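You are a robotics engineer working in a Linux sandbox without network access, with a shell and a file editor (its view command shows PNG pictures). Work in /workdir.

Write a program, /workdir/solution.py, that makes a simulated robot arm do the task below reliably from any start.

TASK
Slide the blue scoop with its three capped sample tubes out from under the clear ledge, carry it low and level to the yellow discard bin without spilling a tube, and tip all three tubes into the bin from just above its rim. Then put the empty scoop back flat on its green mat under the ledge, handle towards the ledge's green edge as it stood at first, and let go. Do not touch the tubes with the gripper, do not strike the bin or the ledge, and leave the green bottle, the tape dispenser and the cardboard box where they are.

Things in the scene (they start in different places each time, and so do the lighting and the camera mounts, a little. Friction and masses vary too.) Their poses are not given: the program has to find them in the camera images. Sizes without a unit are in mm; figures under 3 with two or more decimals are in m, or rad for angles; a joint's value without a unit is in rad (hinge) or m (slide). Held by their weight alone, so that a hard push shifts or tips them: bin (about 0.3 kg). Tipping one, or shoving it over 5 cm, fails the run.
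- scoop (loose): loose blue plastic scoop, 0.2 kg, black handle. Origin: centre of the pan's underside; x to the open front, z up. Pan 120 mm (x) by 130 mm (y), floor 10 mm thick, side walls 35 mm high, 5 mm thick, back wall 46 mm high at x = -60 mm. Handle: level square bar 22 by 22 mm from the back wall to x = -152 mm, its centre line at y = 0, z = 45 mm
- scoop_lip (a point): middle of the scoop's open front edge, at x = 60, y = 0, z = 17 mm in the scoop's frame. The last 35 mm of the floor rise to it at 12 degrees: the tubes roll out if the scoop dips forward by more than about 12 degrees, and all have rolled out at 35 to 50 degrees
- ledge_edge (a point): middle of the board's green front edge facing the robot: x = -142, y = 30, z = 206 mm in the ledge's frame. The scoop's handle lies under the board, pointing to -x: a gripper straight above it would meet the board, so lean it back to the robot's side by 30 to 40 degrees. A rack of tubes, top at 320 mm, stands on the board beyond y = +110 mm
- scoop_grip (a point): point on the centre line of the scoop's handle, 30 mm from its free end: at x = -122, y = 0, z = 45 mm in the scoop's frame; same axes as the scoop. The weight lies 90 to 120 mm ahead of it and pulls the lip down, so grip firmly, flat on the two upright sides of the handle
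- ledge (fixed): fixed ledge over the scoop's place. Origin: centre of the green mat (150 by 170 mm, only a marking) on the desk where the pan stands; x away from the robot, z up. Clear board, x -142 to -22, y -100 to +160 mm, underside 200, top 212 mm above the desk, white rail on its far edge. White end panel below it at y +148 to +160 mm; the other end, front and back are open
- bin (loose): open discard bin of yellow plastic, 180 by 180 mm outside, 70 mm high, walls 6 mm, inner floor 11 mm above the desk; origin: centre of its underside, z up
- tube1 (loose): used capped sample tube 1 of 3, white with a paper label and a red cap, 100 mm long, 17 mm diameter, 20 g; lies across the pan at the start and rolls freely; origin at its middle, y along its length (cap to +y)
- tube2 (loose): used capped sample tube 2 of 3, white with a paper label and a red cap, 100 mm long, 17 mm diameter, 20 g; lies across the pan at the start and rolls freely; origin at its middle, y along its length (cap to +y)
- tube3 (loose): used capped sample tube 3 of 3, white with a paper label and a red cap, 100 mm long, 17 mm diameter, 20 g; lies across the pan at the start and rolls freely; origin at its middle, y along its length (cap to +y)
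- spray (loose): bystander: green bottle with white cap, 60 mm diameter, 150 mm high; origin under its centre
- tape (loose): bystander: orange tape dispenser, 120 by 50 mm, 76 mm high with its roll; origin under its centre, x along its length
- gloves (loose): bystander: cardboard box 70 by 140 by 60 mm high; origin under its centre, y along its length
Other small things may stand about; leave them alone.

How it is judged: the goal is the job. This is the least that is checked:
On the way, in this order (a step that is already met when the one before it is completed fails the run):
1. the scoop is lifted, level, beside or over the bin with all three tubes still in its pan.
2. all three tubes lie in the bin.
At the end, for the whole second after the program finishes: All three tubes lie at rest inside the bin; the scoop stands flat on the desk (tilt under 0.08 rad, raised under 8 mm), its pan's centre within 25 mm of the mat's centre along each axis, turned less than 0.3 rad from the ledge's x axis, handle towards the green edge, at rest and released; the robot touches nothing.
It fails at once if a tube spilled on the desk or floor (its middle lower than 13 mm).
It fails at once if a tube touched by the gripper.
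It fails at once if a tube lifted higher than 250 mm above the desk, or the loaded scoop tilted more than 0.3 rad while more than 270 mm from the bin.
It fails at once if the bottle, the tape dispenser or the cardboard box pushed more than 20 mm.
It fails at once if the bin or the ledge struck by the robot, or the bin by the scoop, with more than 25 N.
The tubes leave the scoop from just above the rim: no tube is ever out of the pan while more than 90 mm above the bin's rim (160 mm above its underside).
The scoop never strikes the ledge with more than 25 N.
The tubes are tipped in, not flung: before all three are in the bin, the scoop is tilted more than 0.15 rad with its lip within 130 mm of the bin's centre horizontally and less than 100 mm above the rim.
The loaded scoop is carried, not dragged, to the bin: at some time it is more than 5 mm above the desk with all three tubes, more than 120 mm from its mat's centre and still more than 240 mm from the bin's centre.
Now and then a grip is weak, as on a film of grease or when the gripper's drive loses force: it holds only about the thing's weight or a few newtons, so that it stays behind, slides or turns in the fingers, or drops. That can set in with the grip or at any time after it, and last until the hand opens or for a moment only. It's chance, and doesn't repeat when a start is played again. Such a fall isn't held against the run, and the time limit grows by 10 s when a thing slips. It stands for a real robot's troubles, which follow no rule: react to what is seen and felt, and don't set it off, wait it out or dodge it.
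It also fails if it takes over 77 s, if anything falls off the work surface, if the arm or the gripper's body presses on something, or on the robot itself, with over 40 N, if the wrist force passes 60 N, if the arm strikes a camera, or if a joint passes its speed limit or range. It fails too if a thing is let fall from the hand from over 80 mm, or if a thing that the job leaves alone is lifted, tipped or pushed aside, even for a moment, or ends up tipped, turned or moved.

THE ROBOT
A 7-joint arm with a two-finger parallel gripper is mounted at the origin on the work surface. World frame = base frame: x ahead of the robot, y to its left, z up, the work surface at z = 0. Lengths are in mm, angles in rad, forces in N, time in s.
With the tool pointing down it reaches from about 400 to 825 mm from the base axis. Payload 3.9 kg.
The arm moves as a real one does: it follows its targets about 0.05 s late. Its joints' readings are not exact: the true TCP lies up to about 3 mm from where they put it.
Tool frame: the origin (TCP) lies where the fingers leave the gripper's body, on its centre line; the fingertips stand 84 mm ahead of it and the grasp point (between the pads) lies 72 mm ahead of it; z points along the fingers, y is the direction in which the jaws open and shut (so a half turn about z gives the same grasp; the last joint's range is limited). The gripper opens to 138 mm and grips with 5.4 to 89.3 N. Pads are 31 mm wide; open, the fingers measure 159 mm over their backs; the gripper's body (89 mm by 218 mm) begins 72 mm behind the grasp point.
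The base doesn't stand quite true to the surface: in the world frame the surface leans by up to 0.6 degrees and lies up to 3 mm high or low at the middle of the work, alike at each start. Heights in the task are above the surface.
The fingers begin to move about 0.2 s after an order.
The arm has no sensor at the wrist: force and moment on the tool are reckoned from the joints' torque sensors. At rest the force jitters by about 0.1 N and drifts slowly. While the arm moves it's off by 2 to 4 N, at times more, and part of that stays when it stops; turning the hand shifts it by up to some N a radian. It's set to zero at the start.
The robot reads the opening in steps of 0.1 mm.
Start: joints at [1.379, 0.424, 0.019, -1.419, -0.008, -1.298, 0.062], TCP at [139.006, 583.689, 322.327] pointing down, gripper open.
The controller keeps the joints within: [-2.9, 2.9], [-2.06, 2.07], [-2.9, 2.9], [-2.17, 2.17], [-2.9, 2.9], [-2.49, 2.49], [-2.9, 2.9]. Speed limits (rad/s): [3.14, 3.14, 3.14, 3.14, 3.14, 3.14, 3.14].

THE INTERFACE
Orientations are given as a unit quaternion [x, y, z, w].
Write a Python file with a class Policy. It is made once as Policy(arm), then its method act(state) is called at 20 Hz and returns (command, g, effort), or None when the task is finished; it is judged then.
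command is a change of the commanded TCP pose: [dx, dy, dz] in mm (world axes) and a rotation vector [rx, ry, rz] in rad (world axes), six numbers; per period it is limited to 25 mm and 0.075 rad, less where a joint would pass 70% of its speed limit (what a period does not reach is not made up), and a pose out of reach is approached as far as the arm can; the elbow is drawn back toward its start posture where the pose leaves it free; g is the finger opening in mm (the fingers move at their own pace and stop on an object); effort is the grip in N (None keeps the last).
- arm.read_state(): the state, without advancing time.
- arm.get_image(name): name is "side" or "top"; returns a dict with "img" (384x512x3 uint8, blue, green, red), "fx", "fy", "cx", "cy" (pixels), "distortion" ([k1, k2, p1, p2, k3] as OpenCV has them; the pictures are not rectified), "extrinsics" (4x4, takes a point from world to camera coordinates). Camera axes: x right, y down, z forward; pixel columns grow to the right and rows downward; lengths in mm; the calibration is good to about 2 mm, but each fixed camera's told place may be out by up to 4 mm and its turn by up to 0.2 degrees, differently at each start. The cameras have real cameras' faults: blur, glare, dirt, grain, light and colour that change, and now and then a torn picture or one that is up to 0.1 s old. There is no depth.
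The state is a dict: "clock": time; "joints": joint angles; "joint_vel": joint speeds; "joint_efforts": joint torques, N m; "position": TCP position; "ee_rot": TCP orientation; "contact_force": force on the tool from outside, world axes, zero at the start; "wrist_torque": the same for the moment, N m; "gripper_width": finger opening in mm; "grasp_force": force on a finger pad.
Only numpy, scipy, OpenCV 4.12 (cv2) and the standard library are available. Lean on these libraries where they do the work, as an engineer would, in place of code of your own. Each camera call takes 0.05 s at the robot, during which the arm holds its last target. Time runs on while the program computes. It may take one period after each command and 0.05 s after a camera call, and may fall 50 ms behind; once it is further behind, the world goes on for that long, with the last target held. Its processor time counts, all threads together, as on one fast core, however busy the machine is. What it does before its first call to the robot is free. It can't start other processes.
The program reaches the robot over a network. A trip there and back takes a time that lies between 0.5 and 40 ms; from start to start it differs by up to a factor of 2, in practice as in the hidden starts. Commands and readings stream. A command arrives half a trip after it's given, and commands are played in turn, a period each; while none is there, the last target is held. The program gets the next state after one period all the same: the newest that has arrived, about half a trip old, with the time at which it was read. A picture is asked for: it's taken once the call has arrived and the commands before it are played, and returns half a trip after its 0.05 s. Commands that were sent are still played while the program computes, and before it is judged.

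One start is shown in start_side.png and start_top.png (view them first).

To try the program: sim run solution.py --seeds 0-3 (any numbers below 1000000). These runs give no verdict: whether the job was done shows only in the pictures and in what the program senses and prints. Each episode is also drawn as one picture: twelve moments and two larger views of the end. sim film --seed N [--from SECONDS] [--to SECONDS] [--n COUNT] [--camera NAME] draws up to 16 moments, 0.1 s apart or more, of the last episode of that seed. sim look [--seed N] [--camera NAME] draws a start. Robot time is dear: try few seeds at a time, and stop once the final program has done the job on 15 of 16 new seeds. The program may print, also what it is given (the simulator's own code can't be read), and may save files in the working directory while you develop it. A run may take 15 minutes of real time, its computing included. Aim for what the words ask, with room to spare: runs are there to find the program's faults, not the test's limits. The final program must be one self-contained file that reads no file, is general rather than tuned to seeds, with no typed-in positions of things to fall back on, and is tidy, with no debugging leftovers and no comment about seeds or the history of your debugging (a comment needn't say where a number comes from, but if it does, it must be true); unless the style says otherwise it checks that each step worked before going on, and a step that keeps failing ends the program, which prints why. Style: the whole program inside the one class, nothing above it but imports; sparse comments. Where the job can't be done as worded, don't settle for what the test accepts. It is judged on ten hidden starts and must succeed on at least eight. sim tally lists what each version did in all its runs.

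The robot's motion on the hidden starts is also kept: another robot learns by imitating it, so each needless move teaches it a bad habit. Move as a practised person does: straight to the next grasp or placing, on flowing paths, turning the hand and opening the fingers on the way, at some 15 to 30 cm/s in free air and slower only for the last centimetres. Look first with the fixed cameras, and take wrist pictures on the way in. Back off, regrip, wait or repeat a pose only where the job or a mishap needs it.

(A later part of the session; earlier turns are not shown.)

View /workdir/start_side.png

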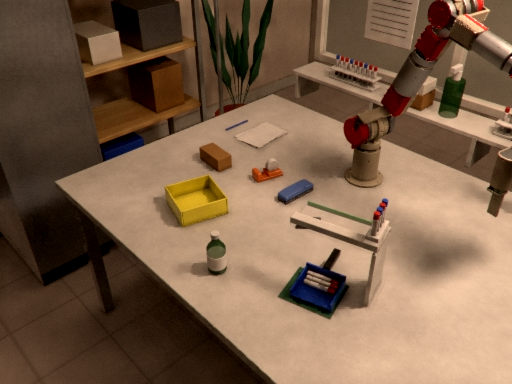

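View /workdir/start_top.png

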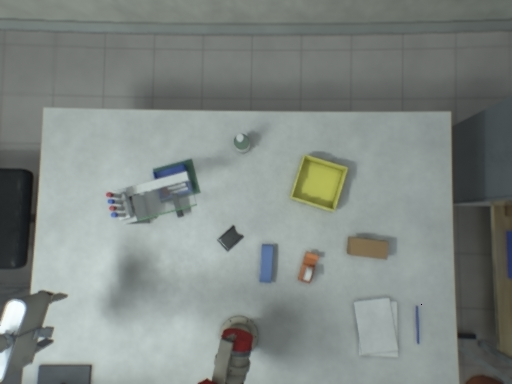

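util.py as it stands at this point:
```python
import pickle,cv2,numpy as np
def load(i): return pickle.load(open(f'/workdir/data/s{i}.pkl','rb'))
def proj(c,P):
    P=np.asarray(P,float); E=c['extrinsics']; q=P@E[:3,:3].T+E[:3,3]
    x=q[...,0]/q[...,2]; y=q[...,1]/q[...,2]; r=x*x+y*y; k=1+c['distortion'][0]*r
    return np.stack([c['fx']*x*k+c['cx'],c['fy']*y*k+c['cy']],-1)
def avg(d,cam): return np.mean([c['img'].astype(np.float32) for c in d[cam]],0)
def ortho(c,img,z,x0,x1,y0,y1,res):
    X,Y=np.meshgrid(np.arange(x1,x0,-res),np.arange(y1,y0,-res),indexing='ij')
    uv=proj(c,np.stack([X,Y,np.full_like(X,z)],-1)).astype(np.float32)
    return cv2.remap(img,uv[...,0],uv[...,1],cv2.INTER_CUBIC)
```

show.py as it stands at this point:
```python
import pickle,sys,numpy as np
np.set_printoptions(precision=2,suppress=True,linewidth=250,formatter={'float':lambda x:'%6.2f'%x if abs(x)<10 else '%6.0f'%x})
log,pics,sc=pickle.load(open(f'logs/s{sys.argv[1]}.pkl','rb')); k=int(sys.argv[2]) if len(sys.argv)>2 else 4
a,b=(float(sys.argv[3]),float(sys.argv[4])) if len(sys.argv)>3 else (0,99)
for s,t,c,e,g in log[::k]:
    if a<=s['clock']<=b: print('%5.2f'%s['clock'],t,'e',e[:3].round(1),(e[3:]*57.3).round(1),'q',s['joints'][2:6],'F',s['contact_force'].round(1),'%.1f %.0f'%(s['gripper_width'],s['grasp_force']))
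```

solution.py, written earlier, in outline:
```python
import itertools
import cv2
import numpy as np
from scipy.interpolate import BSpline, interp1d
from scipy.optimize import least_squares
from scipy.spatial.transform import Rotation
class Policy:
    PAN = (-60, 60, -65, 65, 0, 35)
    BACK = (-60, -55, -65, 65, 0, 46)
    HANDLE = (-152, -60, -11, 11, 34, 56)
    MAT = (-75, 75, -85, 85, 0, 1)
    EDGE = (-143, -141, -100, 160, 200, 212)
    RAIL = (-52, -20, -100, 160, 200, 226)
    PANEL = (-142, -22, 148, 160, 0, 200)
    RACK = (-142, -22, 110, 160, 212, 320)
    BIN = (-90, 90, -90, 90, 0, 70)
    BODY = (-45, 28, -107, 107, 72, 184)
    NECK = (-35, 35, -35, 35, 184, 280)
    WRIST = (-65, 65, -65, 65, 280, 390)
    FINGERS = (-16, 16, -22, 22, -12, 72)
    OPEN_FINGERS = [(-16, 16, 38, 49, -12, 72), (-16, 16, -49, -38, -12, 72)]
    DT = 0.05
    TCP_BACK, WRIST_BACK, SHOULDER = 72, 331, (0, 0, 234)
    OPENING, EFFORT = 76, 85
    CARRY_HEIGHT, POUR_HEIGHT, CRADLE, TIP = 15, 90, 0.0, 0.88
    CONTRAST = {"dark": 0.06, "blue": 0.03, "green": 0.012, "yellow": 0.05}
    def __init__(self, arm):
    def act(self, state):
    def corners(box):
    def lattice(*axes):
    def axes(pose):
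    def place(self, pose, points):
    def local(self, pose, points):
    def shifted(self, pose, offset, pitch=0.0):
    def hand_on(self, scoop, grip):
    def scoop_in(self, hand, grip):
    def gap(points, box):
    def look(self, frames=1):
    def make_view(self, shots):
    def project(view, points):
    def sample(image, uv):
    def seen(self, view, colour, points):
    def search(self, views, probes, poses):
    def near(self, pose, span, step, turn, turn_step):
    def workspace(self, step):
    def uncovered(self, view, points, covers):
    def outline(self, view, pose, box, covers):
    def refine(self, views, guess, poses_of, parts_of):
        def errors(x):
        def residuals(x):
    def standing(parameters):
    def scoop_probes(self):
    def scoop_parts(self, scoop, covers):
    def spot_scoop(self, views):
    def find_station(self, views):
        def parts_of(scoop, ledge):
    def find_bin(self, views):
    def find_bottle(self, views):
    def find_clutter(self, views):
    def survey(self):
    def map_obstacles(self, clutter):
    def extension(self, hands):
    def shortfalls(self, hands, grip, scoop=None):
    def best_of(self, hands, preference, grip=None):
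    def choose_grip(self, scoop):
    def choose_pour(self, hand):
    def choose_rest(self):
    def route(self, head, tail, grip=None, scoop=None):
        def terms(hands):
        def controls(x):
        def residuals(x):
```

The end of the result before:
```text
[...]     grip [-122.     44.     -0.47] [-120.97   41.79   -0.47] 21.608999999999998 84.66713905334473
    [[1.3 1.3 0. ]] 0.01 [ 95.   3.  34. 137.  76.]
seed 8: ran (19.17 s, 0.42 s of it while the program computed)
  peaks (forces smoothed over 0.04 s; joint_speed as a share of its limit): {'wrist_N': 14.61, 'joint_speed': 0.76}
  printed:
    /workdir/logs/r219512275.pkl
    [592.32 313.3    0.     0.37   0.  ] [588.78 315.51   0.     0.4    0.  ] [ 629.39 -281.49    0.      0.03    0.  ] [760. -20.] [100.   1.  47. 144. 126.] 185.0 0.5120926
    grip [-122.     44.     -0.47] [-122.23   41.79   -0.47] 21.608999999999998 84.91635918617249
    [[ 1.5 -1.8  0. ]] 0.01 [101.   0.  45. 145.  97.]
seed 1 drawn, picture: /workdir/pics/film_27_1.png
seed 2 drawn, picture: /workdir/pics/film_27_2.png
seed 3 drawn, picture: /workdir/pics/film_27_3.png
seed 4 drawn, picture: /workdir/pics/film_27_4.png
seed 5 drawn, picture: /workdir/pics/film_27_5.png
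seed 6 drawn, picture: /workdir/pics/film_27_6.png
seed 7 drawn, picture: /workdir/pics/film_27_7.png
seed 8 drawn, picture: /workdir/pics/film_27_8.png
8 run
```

```bash
cd /workdir; sed -i "s|(time.time() \* 1e3 % 1e9)|(time.time() * 1e6 % 1e12)|" harness.txt; ls logs; cat > ends.py <<'E'
import cv2,sys,numpy as np,re
fs=re.findall(r'seed (\d+) drawn, picture: (\S+)',open('last.txt').read()); t=[]
for s,f in fs:
    im=cv2.imread(f)[675+130:675+290,80:470]; im=cv2.resize(im,None,fx=1.9,fy=1.9,interpolation=cv2.INTER_CUBIC); cv2.putText(im,s,(5,25),0,.9,(0,0,255),2); t.append(im)
if len(t)%2: t.append(t[0]*0)
cv2.imwrite('pics/ends.png',np.vstack([np.hstack(t[i:i+2]) for i in range(0,len(t),2)]))
E
python3 ends.py
cat > inh.py <<'E'
import pickle,sys,time
from util import *
from solution import Policy
np.set_printoptions(precision=2,suppress=True,linewidth=250)
for seed in sys.argv[1:]:
    log,pics,sc=pickle.load(open(f'logs/s{seed}.pkl','rb')); p=Policy(None); out=[]
    for i,n,c in pics[4:-2]:
        s=log[min(i,len(log)-1)][0]; g=log[i][4]; p.state=s; h=p.hand()
        s2=log[min(i+1,len(log)-1)][0]; p.state=s2; h2=p.hand()
        t=time.process_time(); v=[p.make_view([c])]
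        h=(h+h2)/2
        covers=[(h,p.FINGERS),(h,p.BODY),(sc['ledge'],p.RAIL)]
        fit,sup=p.refine(v,np.zeros(3),lambda x:[p.scoop_in(h+[x[0],x[1],0,0,0],g-[0,0,x[2]/180])],lambda s:p.scoop_parts(s,covers))
        out.append('%4.1f z%3.0f p%5.2f (%3.0f %3.0f) n%3d %2d'%(s['clock'],p.scoop_in(h,g)[2],fit[2]/180,fit[0],fit[1],sup[:2].sum(),sup[2]))
    print(seed,'%.3f'%(time.process_time()-t)); 
    for k in range(0,len(out),6): print('   ',' | '.join(out[k:k+6]))
    print('   minF',min(l[0]['grasp_force'] for l in log if l[4].shape and l[2] is not None and l[2][1]==0))
E
OMP_NUM_THREADS=1 python3 inh.py 2 3 5 6 7 8 1; python3 show.py 3 2 4 14
```

View /workdir/pics/ends.png

```text
s0.pkl
s1.pkl
s10.pkl
s11.pkl
s2.pkl
s3.pkl
s5.pkl
s6.pkl
s7.pkl
s8.pkl
2 0.028
     5.1 z 18 p-0.02 (  4  19) n 71 12 |  5.7 z 20 p-0.01 (  1  15) n 64  4 |  6.3 z 20 p-0.12 ( 13  38) n 70  2 |  7.0 z 38 p-0.00 (  2  16) n 46  8 |  7.6 z 76 p 0.05 (  1  16) n 55 11 |  8.2 z 90 p 0.04 (  6  16) n 54 12
     8.8 z 91 p 0.00 ( 10  15) n 56 12 |  9.5 z106 p 0.00 (  7  22) n 56 14 | 10.1 z114 p 0.03 ( -1  19) n 49 10 | 10.7 z124 p 0.02 (-10   8) n 43  3 | 11.4 z127 p 0.02 (  6   7) n 37  2 | 12.1 z126 p 0.03 ( -2  -1) n 44  1
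    12.7 z107 p 0.06 (  5  -1) n 52 11 | 13.3 z 92 p 0.03 ( 12  11) n 55 11 | 14.0 z 90 p 0.01 (  3   5) n 57 11 | 14.6 z 71 p-0.02 (  2  -4) n 61  9 | 15.2 z 28 p-0.09 ( 12   0) n 57  4 | 15.9 z  9 p-0.09 ( 15   7) n 75  0
    16.5 z  8 p-0.01 (  5   4) n 68  4
   minF 84.86459970474243
3 0.031
     5.3 z 14 p-0.13 ( 11  19) n 69  3 |  6.0 z 23 p-0.14 ( 17  14) n 37  0 |  6.6 z 55 p 0.02 ( -2  10) n 52  5 |  7.2 z 87 p 0.04 ( -4   8) n 56  8 |  7.8 z 91 p 0.01 (  1   4) n 57 13 |  8.5 z 94 p-0.03 (  3   9) n 57 12
     9.1 z108 p-0.00 ( -3  12) n 48 12 |  9.7 z119 p 0.00 (-11   5) n 47  6 | 10.3 z126 p 0.01 (-21  -8) n 43  1 | 11.4 z126 p 0.04 (-12 -15) n 45  3 | 12.0 z107 p 0.01 (  3  -4) n 57 14 | 12.6 z 91 p 0.02 (  1  -4) n 57 14
    13.3 z 91 p-0.01 ( -2  -7) n 62 13 | 13.9 z 71 p-0.02 ( -1  -4) n 69  8 | 14.5 z 27 p-0.10 (  8 -11) n 69  0 | 15.2 z  8 p-0.10 ( 10   7) n 72  3
   minF 84.9741268157959
5 0.031
     5.1 z 18 p 0.01 (  1   8) n 71  6 |  5.7 z 16 p 0.04 ( -6   9) n 63  5 |  6.3 z 29 p 0.04 ( -4   6) n 53  5 |  7.0 z 60 p 0.06 ( -1   7) n 58  8 |  7.6 z 88 p-0.10 ( 15  37) n 19 13 |  8.2 z 91 p 0.01 (  4   5) n 58 13
     8.8 z101 p-0.00 (  5  19) n 58 12 |  9.5 z114 p 0.04 ( -5  11) n 50  5 | 10.1 z122 p 0.06 (-17  -2) n 45  2 | 10.7 z128 p 0.10 (  4  -6) n 31  0 | 11.6 z126 p 0.09 (-11 -19) n 42  0 | 12.2 z107 p 0.10 ( -2  -8) n 51  9
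    12.8 z 90 p 0.03 (  2  -1) n 56 13 | 13.4 z 86 p 0.00 ( -1 -16) n 54 16 | 14.1 z 64 p 0.03 ( -2 -13) n 62 10 | 14.7 z 24 p-0.00 ( -3 -13) n 65 11 | 15.3 z 15 p 0.01 (  1  -7) n 59  6 | 16.0 z  8 p-0.09 (  8   9) n 73  0
   minF 84.94679689407349
6 0.031
     5.1 z 15 p 0.05 ( -5   9) n 64  7 |  5.7 z 19 p-0.21 ( 27  27) n 46  5 |  6.3 z 39 p-0.04 (  8  27) n 40  5 |  6.9 z 68 p-0.04 ( 15  32) n 27 13 |  7.6 z 85 p 0.01 (  5   6) n 42 13 |  8.2 z 91 p-0.02 (  1   6) n 52 12
     8.8 z105 p-0.06 (  4  26) n 48  7 |  9.4 z114 p 0.12 (-13  -5) n 40  0 | 10.0 z125 p 0.06 ( -1  -1) n 26  1 | 10.6 z128 p 0.05 (  0  -5) n 24  0 | 11.5 z126 p 0.08 (  6 -18) n 27  0 | 12.1 z107 p 0.13 ( -8 -22) n 43  1
    12.7 z 90 p 0.02 (  0  -2) n 39 11 | 13.3 z 87 p-0.01 (  4   0) n 37 12 | 13.9 z 73 p 0.02 ( -2  -9) n 45  8 | 14.6 z 32 p 0.00 (  0 -14) n 49  5 | 15.2 z 14 p 0.07 ( -0 -10) n 49  9 | 15.8 z  6 p 0.12 ( -8  -4) n 60  1
   minF 84.94392156600952
7 0.033
     4.9 z 18 p-0.14 ( 15  15) n 67  0 |  5.5 z 17 p 0.07 ( -9   3) n 62  6 |  6.1 z 30 p 0.07 ( -8   4) n 59  5 |  6.7 z 59 p 0.08 ( -1  16) n 58 12 |  7.3 z 85 p 0.05 (  3  10) n 52 12 |  8.0 z 91 p 0.02 (  6   4) n 57 13
     8.6 z 94 p-0.01 (  7   6) n 57 13 |  9.2 z109 p 0.01 (  3   9) n 47 14 |  9.8 z118 p 0.01 ( -5   3) n 51  8 | 10.4 z125 p 0.03 (-11  -6) n 45  1 | 11.4 z125 p 0.06 ( -3 -14) n 46  4 | 12.1 z107 p 0.05 (  3 -11) n 56 14
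    12.7 z 92 p 0.01 (  7  -2) n 57 14 | 13.3 z 91 p 0.00 (  1 -11) n 59 14 | 13.9 z 71 p-0.01 (  0 -13) n 61 10 | 14.5 z 29 p-0.01 ( -1 -10) n 59 10 | 15.2 z 11 p-0.09 (  9  -9) n 53  7 | 15.8 z 10 p-0.09 (  8   3) n 68  3
   minF 84.6451485157013
8 0.036
     5.0 z 15 p-0.19 ( 21  16) n 65  0 |  5.6 z 18 p-0.23 ( 22  24) n 50  4 |  6.2 z 27 p 0.07 ( -8  -0) n 55  5 |  6.8 z 57 p 0.01 ( -1   4) n 46  5 |  7.4 z 87 p 0.04 (  2   5) n 37 10 |  8.0 z 92 p-0.02 (  2  -5) n 42 14
     8.7 z 95 p-0.03 (  2  -1) n 45 13 |  9.3 z110 p-0.07 ( -1  12) n 35 10 |  9.9 z119 p 0.01 ( -9  -4) n 42  3 | 10.5 z126 p 0.05 (-17 -19) n 39  0 | 11.5 z124 p 0.03 ( -9 -18) n 37  3 | 12.1 z107 p 0.01 (  1 -15) n 39 16
    12.7 z 92 p 0.01 ( -1 -13) n 39 15 | 13.3 z 89 p 0.05 ( -5 -21) n 35 11 | 13.9 z 69 p-0.11 (  8   5) n 36  4 | 14.5 z 31 p 0.08 ( -7 -23) n 36 11 | 15.1 z 13 p-0.22 ( 24  19) n 59  3 | 15.8 z 13 p-0.18 ( 23   3) n 65  3
   minF 84.91503596305847
1 0.029
     5.0 z 16 p-0.14 ( 14  14) n 78  3 |  5.7 z 19 p-0.14 ( 10  25) n 69  5 |  6.3 z 23 p 0.01 ( -2   6) n 63  4 |  6.9 z 50 p 0.03 ( -2   8) n 60  8 |  7.5 z 77 p 0.05 (  0   8) n 59 12 |  8.1 z 92 p 0.01 (  2   5) n 55 11
     8.8 z 93 p-0.00 (  1   4) n 54 14 |  9.4 z107 p 0.01 ( -5   9) n 46  9 | 10.0 z117 p 0.03 (-15   4) n 43  5 | 10.6 z124 p 0.03 ( -2   3) n 37  4 | 11.8 z125 p 0.05 (-12 -13) n 43  0 | 12.4 z107 p 0.01 ( -1  -5) n 49 10
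    13.0 z 91 p 0.03 (  0  -3) n 49 13 | 13.6 z 87 p-0.00 ( -6 -13) n 55 14 | 14.2 z 67 p 0.01 ( -7 -19) n 56 14 | 14.8 z 33 p-0.01 ( -0  -5) n 63  8 | 15.5 z 16 p-0.13 ( 10  14) n 31  0 | 16.1 z 16 p-0.12 ( 13   7) n 80  3
    16.7 z  3 p-0.12 ( 12  10) n 83  4
   minF 83.96079509824631
 4.02 [   445    194     44   0.23  -0.42] e [ -2.00   2.70   1.40] [ -0.10   0.20   0.40] q [ -0.68  -2.16   1.01  -0.24] F [  0.50  -0.70  -2.20] 76.0 0
 4.12 [   445    194     44   0.23  -0.42] e [ -1.00   1.70   2.50] [  0.10   0.20   0.30] q [ -0.67  -2.17   1.02  -0.24] F [ -0.60  -1.60  -0.90] 76.0 0
 4.22 [   445    194     44   0.23  -0.42] e [ -0.50   1.20   3.10] [  0.10   0.10   0.20] q [ -0.67  -2.17   1.02  -0.23] F [ -0.40  -1.40  -0.90] 76.0 0
 4.32 [   445    194     44   0.23  -0.42] e [ -0.30   1.10   3.40] [  0.20   0.10   0.20] q [ -0.67  -2.17   1.02  -0.23] F [ -0.70  -1.50  -1.10] 76.0 0
 4.42 [   445    194     44   0.23  -0.42] e [  0.10   0.30   3.40] [  0.20   0.10   0.10] q [ -0.67  -2.17   1.02  -0.23] F [ -1.30  -2.20  -0.70] 74.1 0
 4.52 [   445    194     44   0.23  -0.42] e [  0.40  -0.50   3.40] [  0.10   0.10   0.10] q [ -0.67  -2.17   1.02  -0.23] F [ -1.60  -2.40  -0.30] 52.9 0
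 4.62 [   445    194     44   0.23  -0.42] e [  0.80  -0.90   3.40] [  0.10   0.00  -0.00] q [ -0.67  -2.17   1.02  -0.24] F [ -1.20  -2.00  -0.50] 26.5 0
 4.78 [   445    194     44   0.23  -0.42] e [  1.20  -0.20   3.10] [  0.20  -0.00  -0.10] q [ -0.67  -2.17   1.02  -0.24] F [ -1.80  -1.20  -2.70] 21.6 85
 4.88 [   445    194     45   0.23  -0.42] e [  1.40   0.30   3.10] [  0.20  -0.10  -0.00] q [ -0.68  -2.17   1.01  -0.24] F [ -1.70  -0.70  -2.80] 21.6 85
 4.97 [   445    194     47   0.23  -0.42] e [  1.90   1.20   3.30] [  0.20  -0.20   0.10] q [ -0.68  -2.17   1.01  -0.24] F [ -2.20  -0.90  -4.40] 21.6 85
 5.08 [   445    193     50   0.23  -0.42] e [  2.90   2.10   4.10] [  0.30  -0.30   0.20] q [ -0.69  -2.17   1.01  -0.25] F [ -0.30  -1.50  -5.50] 21.6 85
 5.17 [   446    189     54   0.24  -0.42] e [  3.30   2.40   5.00] [  0.40  -0.40   0.20] q [ -0.71  -2.17   1.00  -0.26] F [ -0.90  -1.30  -7.10] 21.6 85
 5.28 [   448    179     57   0.25  -0.42] e [  2.20  -0.20   4.30] [  0.40  -0.20   0.10] q [ -0.72  -2.16   0.99  -0.27] F [ -1.10  -0.50  -6.90] 21.6 85
 5.46 [   450    170     57   0.26  -0.42] e [ -1.50   1.70   0.40] [  0.20   0.10   0.10] q [ -0.72  -2.16   1.00  -0.28] F [  2.70  -1.90  -5.80] 21.6 85
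 5.56 [   452    158     57   0.27  -0.42] e [ -0.20  -4.30   0.30] [  0.20   0.20  -0.50] q [ -0.72  -2.16   1.03  -0.29] F [  1.00  -1.80  -5.10] 21.6 85
 5.66 [   456    143     57   0.28  -0.42] e [  0.40  -8.30   0.10] [  0.10   0.10  -0.80] q [ -0.73  -2.16   1.07  -0.31] F [  0.20  -0.40  -6.10] 21.6 85
 5.76 [   461    126     58   0.29  -0.42] e [ -0.90  -6.80  -0.40] [  0.30   0.30  -0.80] q [ -0.73  -2.16   1.11  -0.33] F [  2.10  -1.00  -3.50] 21.6 85
 5.86 [   465    108     61   0.28  -0.42] e [ -0.60  -4.70  -0.10] [  0.40   0.20  -0.80] q [ -0.73  -2.16   1.13  -0.35] F [ -0.40  -1.30  -6.90] 21.6 85
 5.96 [   470     82     66   0.26  -0.42] e [ -1.40   0.60  -0.60] [  0.50   0.30  -0.20] q [ -0.73  -2.16   1.13  -0.37] F [  2.20  -2.80  -6.20] 21.6 85
 6.13 [   471     65     71   0.24  -0.42] e [ -2.20   3.30   0.30] [  0.40   0.30   0.30] q [ -0.74  -2.16   1.13  -0.39] F [  4.80  -0.00  -4.90] 21.6 85
 6.23 [   472     48     76   0.22  -0.42] e [  2.90  -8.80   3.00] [ -0.40  -0.40  -1.10] q [ -0.75  -2.16   1.12  -0.42] F [ -2.20   5.70  -5.20] 21.6 85
 6.33 [   472     32     82   0.19  -0.42] e [  0.20  -2.10   1.30] [ -0.00  -0.00  -0.40] q [ -0.77  -2.15   1.10  -0.43] F [  0.90  -1.20  -4.90] 21.6 85
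 6.43 [   471     17     89   0.16  -0.42] e [ -0.70   4.50   0.60] [ -0.10   0.10   0.90] q [ -0.80  -2.15   1.08  -0.44] F [ -0.30  -6.80  -4.40] 21.6 85
 6.53 [   469  -4.85     98   0.11  -0.42] e [ -0.50   2.20   0.60] [ -0.10   0.00  -0.00] q [ -0.83  -2.14   1.06  -0.46] F [ -0.40   0.20  -3.60] 21.6 85
 6.72 [   467    -19    104   0.07  -0.42] e [ -0.90   6.90  -1.60] [ -0.10   0.20   0.90] q [ -0.89  -2.13   1.03  -0.48] F [  2.80  -1.50  -5.50] 21.6 85
 6.82 [   466    -33    110   0.03  -0.42] e [ -0.10  -0.40   0.60] [ -0.10   0.00  -0.50] q [ -0.92  -2.13   1.01  -0.49] F [ -1.10  -2.60  -5.50] 21.6 85
 6.92 [   463    -47    115  -0.02  -0.42] e [ -0.80  -3.90  -0.00] [ -0.20   0.10  -1.00] q [ -0.95  -2.13   1.00  -0.51] F [ -0.20  -0.50  -6.20] 21.6 85
 7.02 [   461    -61    120  -0.06  -0.42] e [ -0.80  -2.70  -1.40] [ -0.50   0.30  -0.30] q [ -0.99  -2.12   0.99  -0.52] F [ -0.90  -3.70  -3.80] 21.6 85
 7.12 [   459    -75    124  -0.12  -0.42] e [ -0.70  -1.90  -1.70] [ -0.50   0.30  -0.20] q [ -1.02  -2.12   0.98  -0.53] F [  0.10  -4.20  -5.70] 21.6 85
 7.22 [   455    -95    128  -0.20  -0.42] e [ -0.60  -1.50  -1.70] [ -0.50   0.30  -0.10] q [ -1.05  -2.11   0.97  -0.54] F [  2.40  -1.30  -6.70] 21.6 85
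 7.39 [   452   -109    129  -0.25  -0.42] e [  0.10   1.90  -1.70] [ -0.40   0.30   0.40] q [ -1.10  -2.11   0.97  -0.55] F [ -2.00  -1.10  -5.00] 21.6 85
 7.49 [   449   -123    131  -0.31  -0.42] e [ -0.90  -3.60  -0.60] [ -0.10   0.00  -0.90] q [ -1.12  -2.10   0.97  -0.55] F [ -1.30  -3.40  -6.60] 21.6 85
 7.59 [   447   -136    131  -0.37  -0.42] e [ -1.90  -4.90  -0.40] [ -0.20   0.10  -0.90] q [ -1.14  -2.10   0.97  -0.56] F [  1.10  -3.20  -4.70] 21.6 85
 7.69 [   445   -147    131  -0.41  -0.42] e [ -1.00  -2.90  -0.50] [ -0.10  -0.00  -0.60] q [ -1.15  -2.09   0.97  -0.57] F [  0.40  -2.00  -4.50] 21.6 85
 7.79 [   442   -159    131  -0.47  -0.42] e [ -0.50  -0.50  -0.40] [ -0.10  -0.00  -0.10] q [ -1.17  -2.09   0.98  -0.57] F [ -0.80  -1.60  -5.70] 21.6 85
 7.97 [   441   -165    131  -0.49  -0.42] e [  1.40   6.40  -0.60] [  0.20   0.00   1.10] q [ -1.19  -2.08   0.98  -0.58] F [ -2.00  -5.10  -3.80] 21.6 85
 8.07 [   440   -168    132  -0.51  -0.41] e [ -1.00   0.30   0.40] [ -0.00   0.10   0.00] q [ -1.19  -2.08   0.99  -0.58] F [ -0.80  -2.80  -5.30] 21.6 85
 8.18 [   440   -169    133  -0.51  -0.40] e [ -2.50  -1.90   0.40] [ -0.10   0.20   0.10] q [ -1.20  -2.07   0.99  -0.59] F [ -0.40  -2.90  -5.60] 21.6 85
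 8.28 [   441   -170    135  -0.51  -0.39] e [ -1.20   0.20   0.40] [  0.00   0.10   0.30] q [ -1.20  -2.06   0.98  -0.61] F [ -0.50  -2.70  -5.90] 21.6 85
 8.38 [   442   -170    140  -0.51  -0.37] e [  0.30   2.80   0.50] [  0.00   0.10   0.90] q [ -1.21  -2.05   0.97  -0.63] F [  0.30  -3.90  -6.90] 21.6 85
 8.47 [   444   -172    149  -0.51  -0.31] e [  1.70   3.70   1.30] [  0.10   0.20   1.00] q [ -1.22  -2.03   0.94  -0.67] F [ -1.00  -5.00  -8.70] 21.6 85
 8.65 [   447   -173    157  -0.51  -0.27] e [  3.30   4.80   1.40] [  0.30  -0.00   0.90] q [ -1.24  -1.97   0.88  -0.77] F [ -1.40  -1.20  -8.10] 21.6 85
 8.75 [   450   -175    164  -0.51  -0.22] e [  2.60   3.60   1.30] [  0.30   0.40   0.90] q [ -1.23  -1.92   0.84  -0.84] F [ -0.80   0.20  -7.10] 21.6 85
 8.85 [   453   -177    172  -0.51  -0.17] e [  1.70   3.80  -0.70] [  0.60   0.50   0.50] q [ -1.22  -1.87   0.79  -0.91] F [ -0.70  -1.90  -6.20] 21.6 85
 8.95 [   457   -179    179  -0.51  -0.13] e [  1.70   2.90   0.60] [  0.60   0.20   0.40] q [ -1.19  -1.82   0.74  -0.98] F [ -0.30  -1.70  -6.40] 21.6 85
 9.05 [   462   -182    190  -0.51  -0.06] e [  1.50   2.40   1.90] [  0.60   0.00   0.40] q [ -1.16  -1.77   0.69  -1.04] F [ -1.10  -2.10  -7.60] 21.6 85
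 9.22 [   467   -184    196  -0.51  -0.01] e [ -2.40     11  -2.60] [  1.00   0.60   0.90] q [ -1.10  -1.67   0.63  -1.14] F [  3.80    -13  -4.70] 21.6 85
 9.32 [   471   -187    203  -0.51   0.03] e [  5.00   5.20   1.60] [  0.30  -0.10   1.20] q [ -1.07  -1.63   0.60  -1.21] F [ -3.40  -1.00    -10] 21.6 85
 9.43 [   476   -189    209  -0.51   0.08] e [  0.80   2.10  -0.70] [  0.40   0.50   0.00] q [ -1.02  -1.57   0.56  -1.26] F [ -0.50  -4.00  -5.10] 21.6 85
 9.53 [   481   -192    215  -0.51   0.12] e [ -0.60  -0.80  -0.70] [  0.20   0.50  -0.30] q [ -0.97  -1.52   0.53  -1.33] F [ -0.10  -1.20  -4.80] 21.6 85
 9.62 [   486   -195    221  -0.51   0.17] e [ -0.40   0.70  -0.50] [  0.40   0.60  -0.20] q [ -0.92  -1.46   0.51  -1.39] F [ -1.50  -2.30  -5.20] 21.6 85
 9.72 [   495   -200    229  -0.51   0.24] e [ -0.50   2.10  -0.50] [  0.40   0.60   0.00] q [ -0.87  -1.40   0.48  -1.45] F [ -0.20  -4.70  -7.90] 21.6 85
 9.90 [   500   -203    234  -0.51   0.28] e [  5.30   7.20  -1.90] [  0.70  -0.40   1.00] q [ -0.81  -1.31   0.44  -1.56] F [ -6.80  -6.80  -2.30] 21.6 85
10.00 [   506   -207    238  -0.51   0.33] e [  0.30   4.60   0.70] [  0.40   0.70   0.20] q [ -0.76  -1.25   0.44  -1.62] F [  3.00  -5.50  -6.20] 21.6 85
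10.10 [   512   -210    242  -0.51   0.37] e [  0.10   1.80   0.20] [  0.30   0.50   0.10] q [ -0.71  -1.19   0.42  -1.69] F [ -1.10  -1.60  -6.00] 21.6 85
10.20 [   517   -212    245  -0.51   0.40] e [ -0.90   1.20   0.70] [  0.20   0.50   0.00] q [ -0.66  -1.13   0.40  -1.75] F [ -0.70  -3.20  -5.80] 21.6 85
10.30 [   522   -215    248  -0.51   0.44] e [ -0.70   2.30   0.80] [  0.20   0.30   0.10] q [ -0.62  -1.08   0.38  -1.80] F [ -1.00  -3.80  -6.20] 21.6 85
10.47 [   524   -217    250  -0.51   0.45] e [ -0.90   5.80   2.10] [  0.10  -0.10   0.50] q [ -0.57  -1.01   0.36  -1.86] F [ -2.20  -6.40  -9.40] 21.6 85
10.57 [   525   -217    250  -0.51   0.46] e [ -0.80  -0.30  -0.40] [ -0.30  -0.10  -0.30] q [ -0.54  -1.00   0.35  -1.88] F [ -1.50  -2.40  -5.10] 21.6 85
10.68 [   526   -217    250  -0.51   0.46] e [ -2.60  -3.60   0.40] [ -0.40  -0.20  -0.60] q [ -0.51  -0.99   0.33  -1.89] F [ -1.20  -2.80  -6.10] 21.6 85
10.84 [   525   -217    250  -0.51   0.46] e [ -3.50  -4.20   4.20] [ -0.60  -0.70  -0.60] q [ -0.47  -0.98   0.32  -1.90] F [ -0.70  -2.70  -5.90] 21.6 85
10.94 [   524   -216    249  -0.51   0.45] e [ -3.50  -2.90   1.60] [ -0.30  -0.80  -0.10] q [ -0.46  -0.99   0.30  -1.90] F [  0.20  -2.10  -5.30] 21.6 85
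11.04 [   521   -215    248  -0.51   0.43] e [ -2.40  -0.40  -0.60] [ -0.30  -0.60   0.00] q [ -0.44  -1.01   0.29  -1.88] F [  0.60  -3.20  -5.50] 21.6 85
11.14 [   516   -212    245  -0.51   0.40] e [ -0.30   3.80  -1.10] [ -0.40  -0.60   0.40] q [ -0.42  -1.04   0.28  -1.84] F [  0.70  -4.50  -5.90] 21.6 85
11.24 [   510   -209    241  -0.51   0.35] e [ -0.20   4.40  -1.70] [ -0.30  -0.70   0.50] q [ -0.41  -1.10   0.26  -1.79] F [ -0.30  -4.00  -5.60] 21.6 85
11.34 [   499   -202    233  -0.51   0.27] e [ -0.80   3.70  -2.00] [ -0.40  -0.70   0.40] q [ -0.41  -1.16   0.25  -1.72] F [  0.80  -3.00  -6.10] 21.6 85
11.52 [   491   -198    226  -0.51   0.21] e [  2.50  -7.80  -5.90] [ -0.70  -0.80  -0.50] q [ -0.42  -1.31   0.23  -1.59] F [ -8.40   0.60   0.70] 21.6 85
11.62 [   484   -194    218  -0.51   0.14] e [ -4.60  -3.30  -1.00] [ -0.70  -0.70  -0.60] q [ -0.42  -1.38   0.23  -1.48] F [ -2.10  -2.90  -7.80] 21.6 85
11.72 [   476   -190    210  -0.51   0.08] e [ -1.70   1.30  -2.60] [ -0.60  -0.60  -0.30] q [ -0.42  -1.47   0.21  -1.38] F [ -0.70  -4.70  -7.10] 21.6 85
11.82 [   470   -186    201  -0.51   0.02] e [ -1.50   0.90  -3.20] [ -0.50  -0.60  -0.10] q [ -0.43  -1.56   0.20  -1.27] F [ -1.50  -3.40  -5.20] 21.6 85
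11.92 [   464   -183    192  -0.51  -0.05] e [ -1.90  -0.60  -3.10] [ -0.40  -0.50  -0.50] q [ -0.43  -1.65   0.18  -1.16] F [  0.50  -2.40  -5.90] 21.6 85
12.02 [   455   -178    177  -0.51  -0.14] e [ -0.30  -2.10  -3.10] [ -0.50  -0.80  -0.50] q [ -0.44  -1.74   0.16  -1.06] F [ -3.10  -0.10   0.10] 21.6 85
12.19 [   451   -175    167  -0.51  -0.21] e [ -3.90  -4.70  -2.10] [ -0.20  -0.30  -0.90] q [ -0.45  -1.86   0.14  -0.88] F [  9.40  -6.10  -9.80] 21.6 85
12.29 [   447   -173    156  -0.51  -0.27] e [ -1.70  -3.50  -3.70] [ -0.40  -0.70  -0.70] q [ -0.46  -1.94   0.11  -0.77] F [ -1.40  -2.00  -2.10] 21.6 85
12.39 [   443   -171    146  -0.51  -0.33] e [  0.70  -2.70  -2.20] [ -0.40  -0.90  -0.30] q [ -0.48  -2.02   0.09  -0.66] F [ -0.70  -3.80  -2.70] 21.6 85
12.49 [   442   -170    139  -0.51  -0.37] e [  0.60  -1.90  -2.20] [ -0.30  -0.70  -0.20] q [ -0.51  -2.10   0.07  -0.53] F [ -1.10  -2.60  -5.70] 21.6 85
12.59 [   440   -169    133  -0.51  -0.40] e [  2.20  -2.80  -1.60] [ -0.30  -0.50  -0.20] q [ -0.56  -2.15   0.07  -0.44] F [ -0.60  -0.60  -6.50] 21.6 85
12.77 [   441   -166    132  -0.50  -0.41] e [  2.60  -4.30   0.50] [ -0.40  -0.00   0.00] q [ -0.70  -2.16   0.23  -0.38] F [ -4.00  -2.50  -6.00] 21.6 85
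12.87 [   442   -161    132  -0.48  -0.42] e [ -0.10  -3.10  -0.90] [ -0.20   0.30  -0.30] q [ -0.74  -2.16   0.28  -0.36] F [ -0.80  -3.00  -3.80] 21.6 85
12.97 [   443   -154    132  -0.44  -0.42] e [  1.00  -1.70  -0.10] [ -0.40   0.20   0.30] q [ -0.76  -2.16   0.33  -0.36] F [ -0.70  -3.80  -6.30] 21.6 85
13.07 [   445   -144    132  -0.40  -0.42] e [  1.60   1.60  -0.20] [ -0.30   0.30   0.70] q [ -0.77  -2.16   0.37  -0.36] F [ -1.70  -3.10  -6.50] 21.6 85
13.17 [   448   -131    132  -0.34  -0.42] e [  0.60   2.70   0.30] [ -0.00   0.30   0.80] q [ -0.77  -2.16   0.39  -0.36] F [ -0.80  -2.70  -4.50] 21.6 85
13.27 [   453   -108    130  -0.24  -0.42] e [  1.10   4.40   0.60] [  0.10   0.30   1.00] q [ -0.77  -2.16   0.43  -0.36] F [ -2.30  -5.70  -5.90] 21.6 85
13.44 [   456    -93    128  -0.18  -0.42] e [  0.20   2.10   0.30] [  0.10   0.30   0.60] q [ -0.77  -2.16   0.48  -0.37] F [ -0.70  -4.20  -5.00] 21.6 85
13.54 [   459    -77    125  -0.12  -0.42] e [  1.30   8.40  -0.60] [  0.40   0.30   1.10] q [ -0.76  -2.16   0.52  -0.37] F [  0.30  -5.00  -4.40] 21.6 85
13.64 [   461    -61    120  -0.06  -0.42] e [  0.60   3.50  -1.10] [ -0.10   0.40   0.80] q [ -0.74  -2.16   0.57  -0.38] F [  0.40  -2.10  -4.60] 21.6 85
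13.74 [   464    -45    115  -0.01  -0.42] e [ -0.60   0.90  -2.80] [ -0.10   0.60   0.20] q [ -0.73  -2.16   0.63  -0.38] F [ -1.80  -3.80  -3.70] 21.6 85
13.84 [   467    -22    105   0.06  -0.42] e [ -0.90   0.20  -3.10] [  0.00   0.60  -0.30] q [ -0.72  -2.16   0.69  -0.38] F [  0.40  -3.60  -3.70] 21.6 85
```

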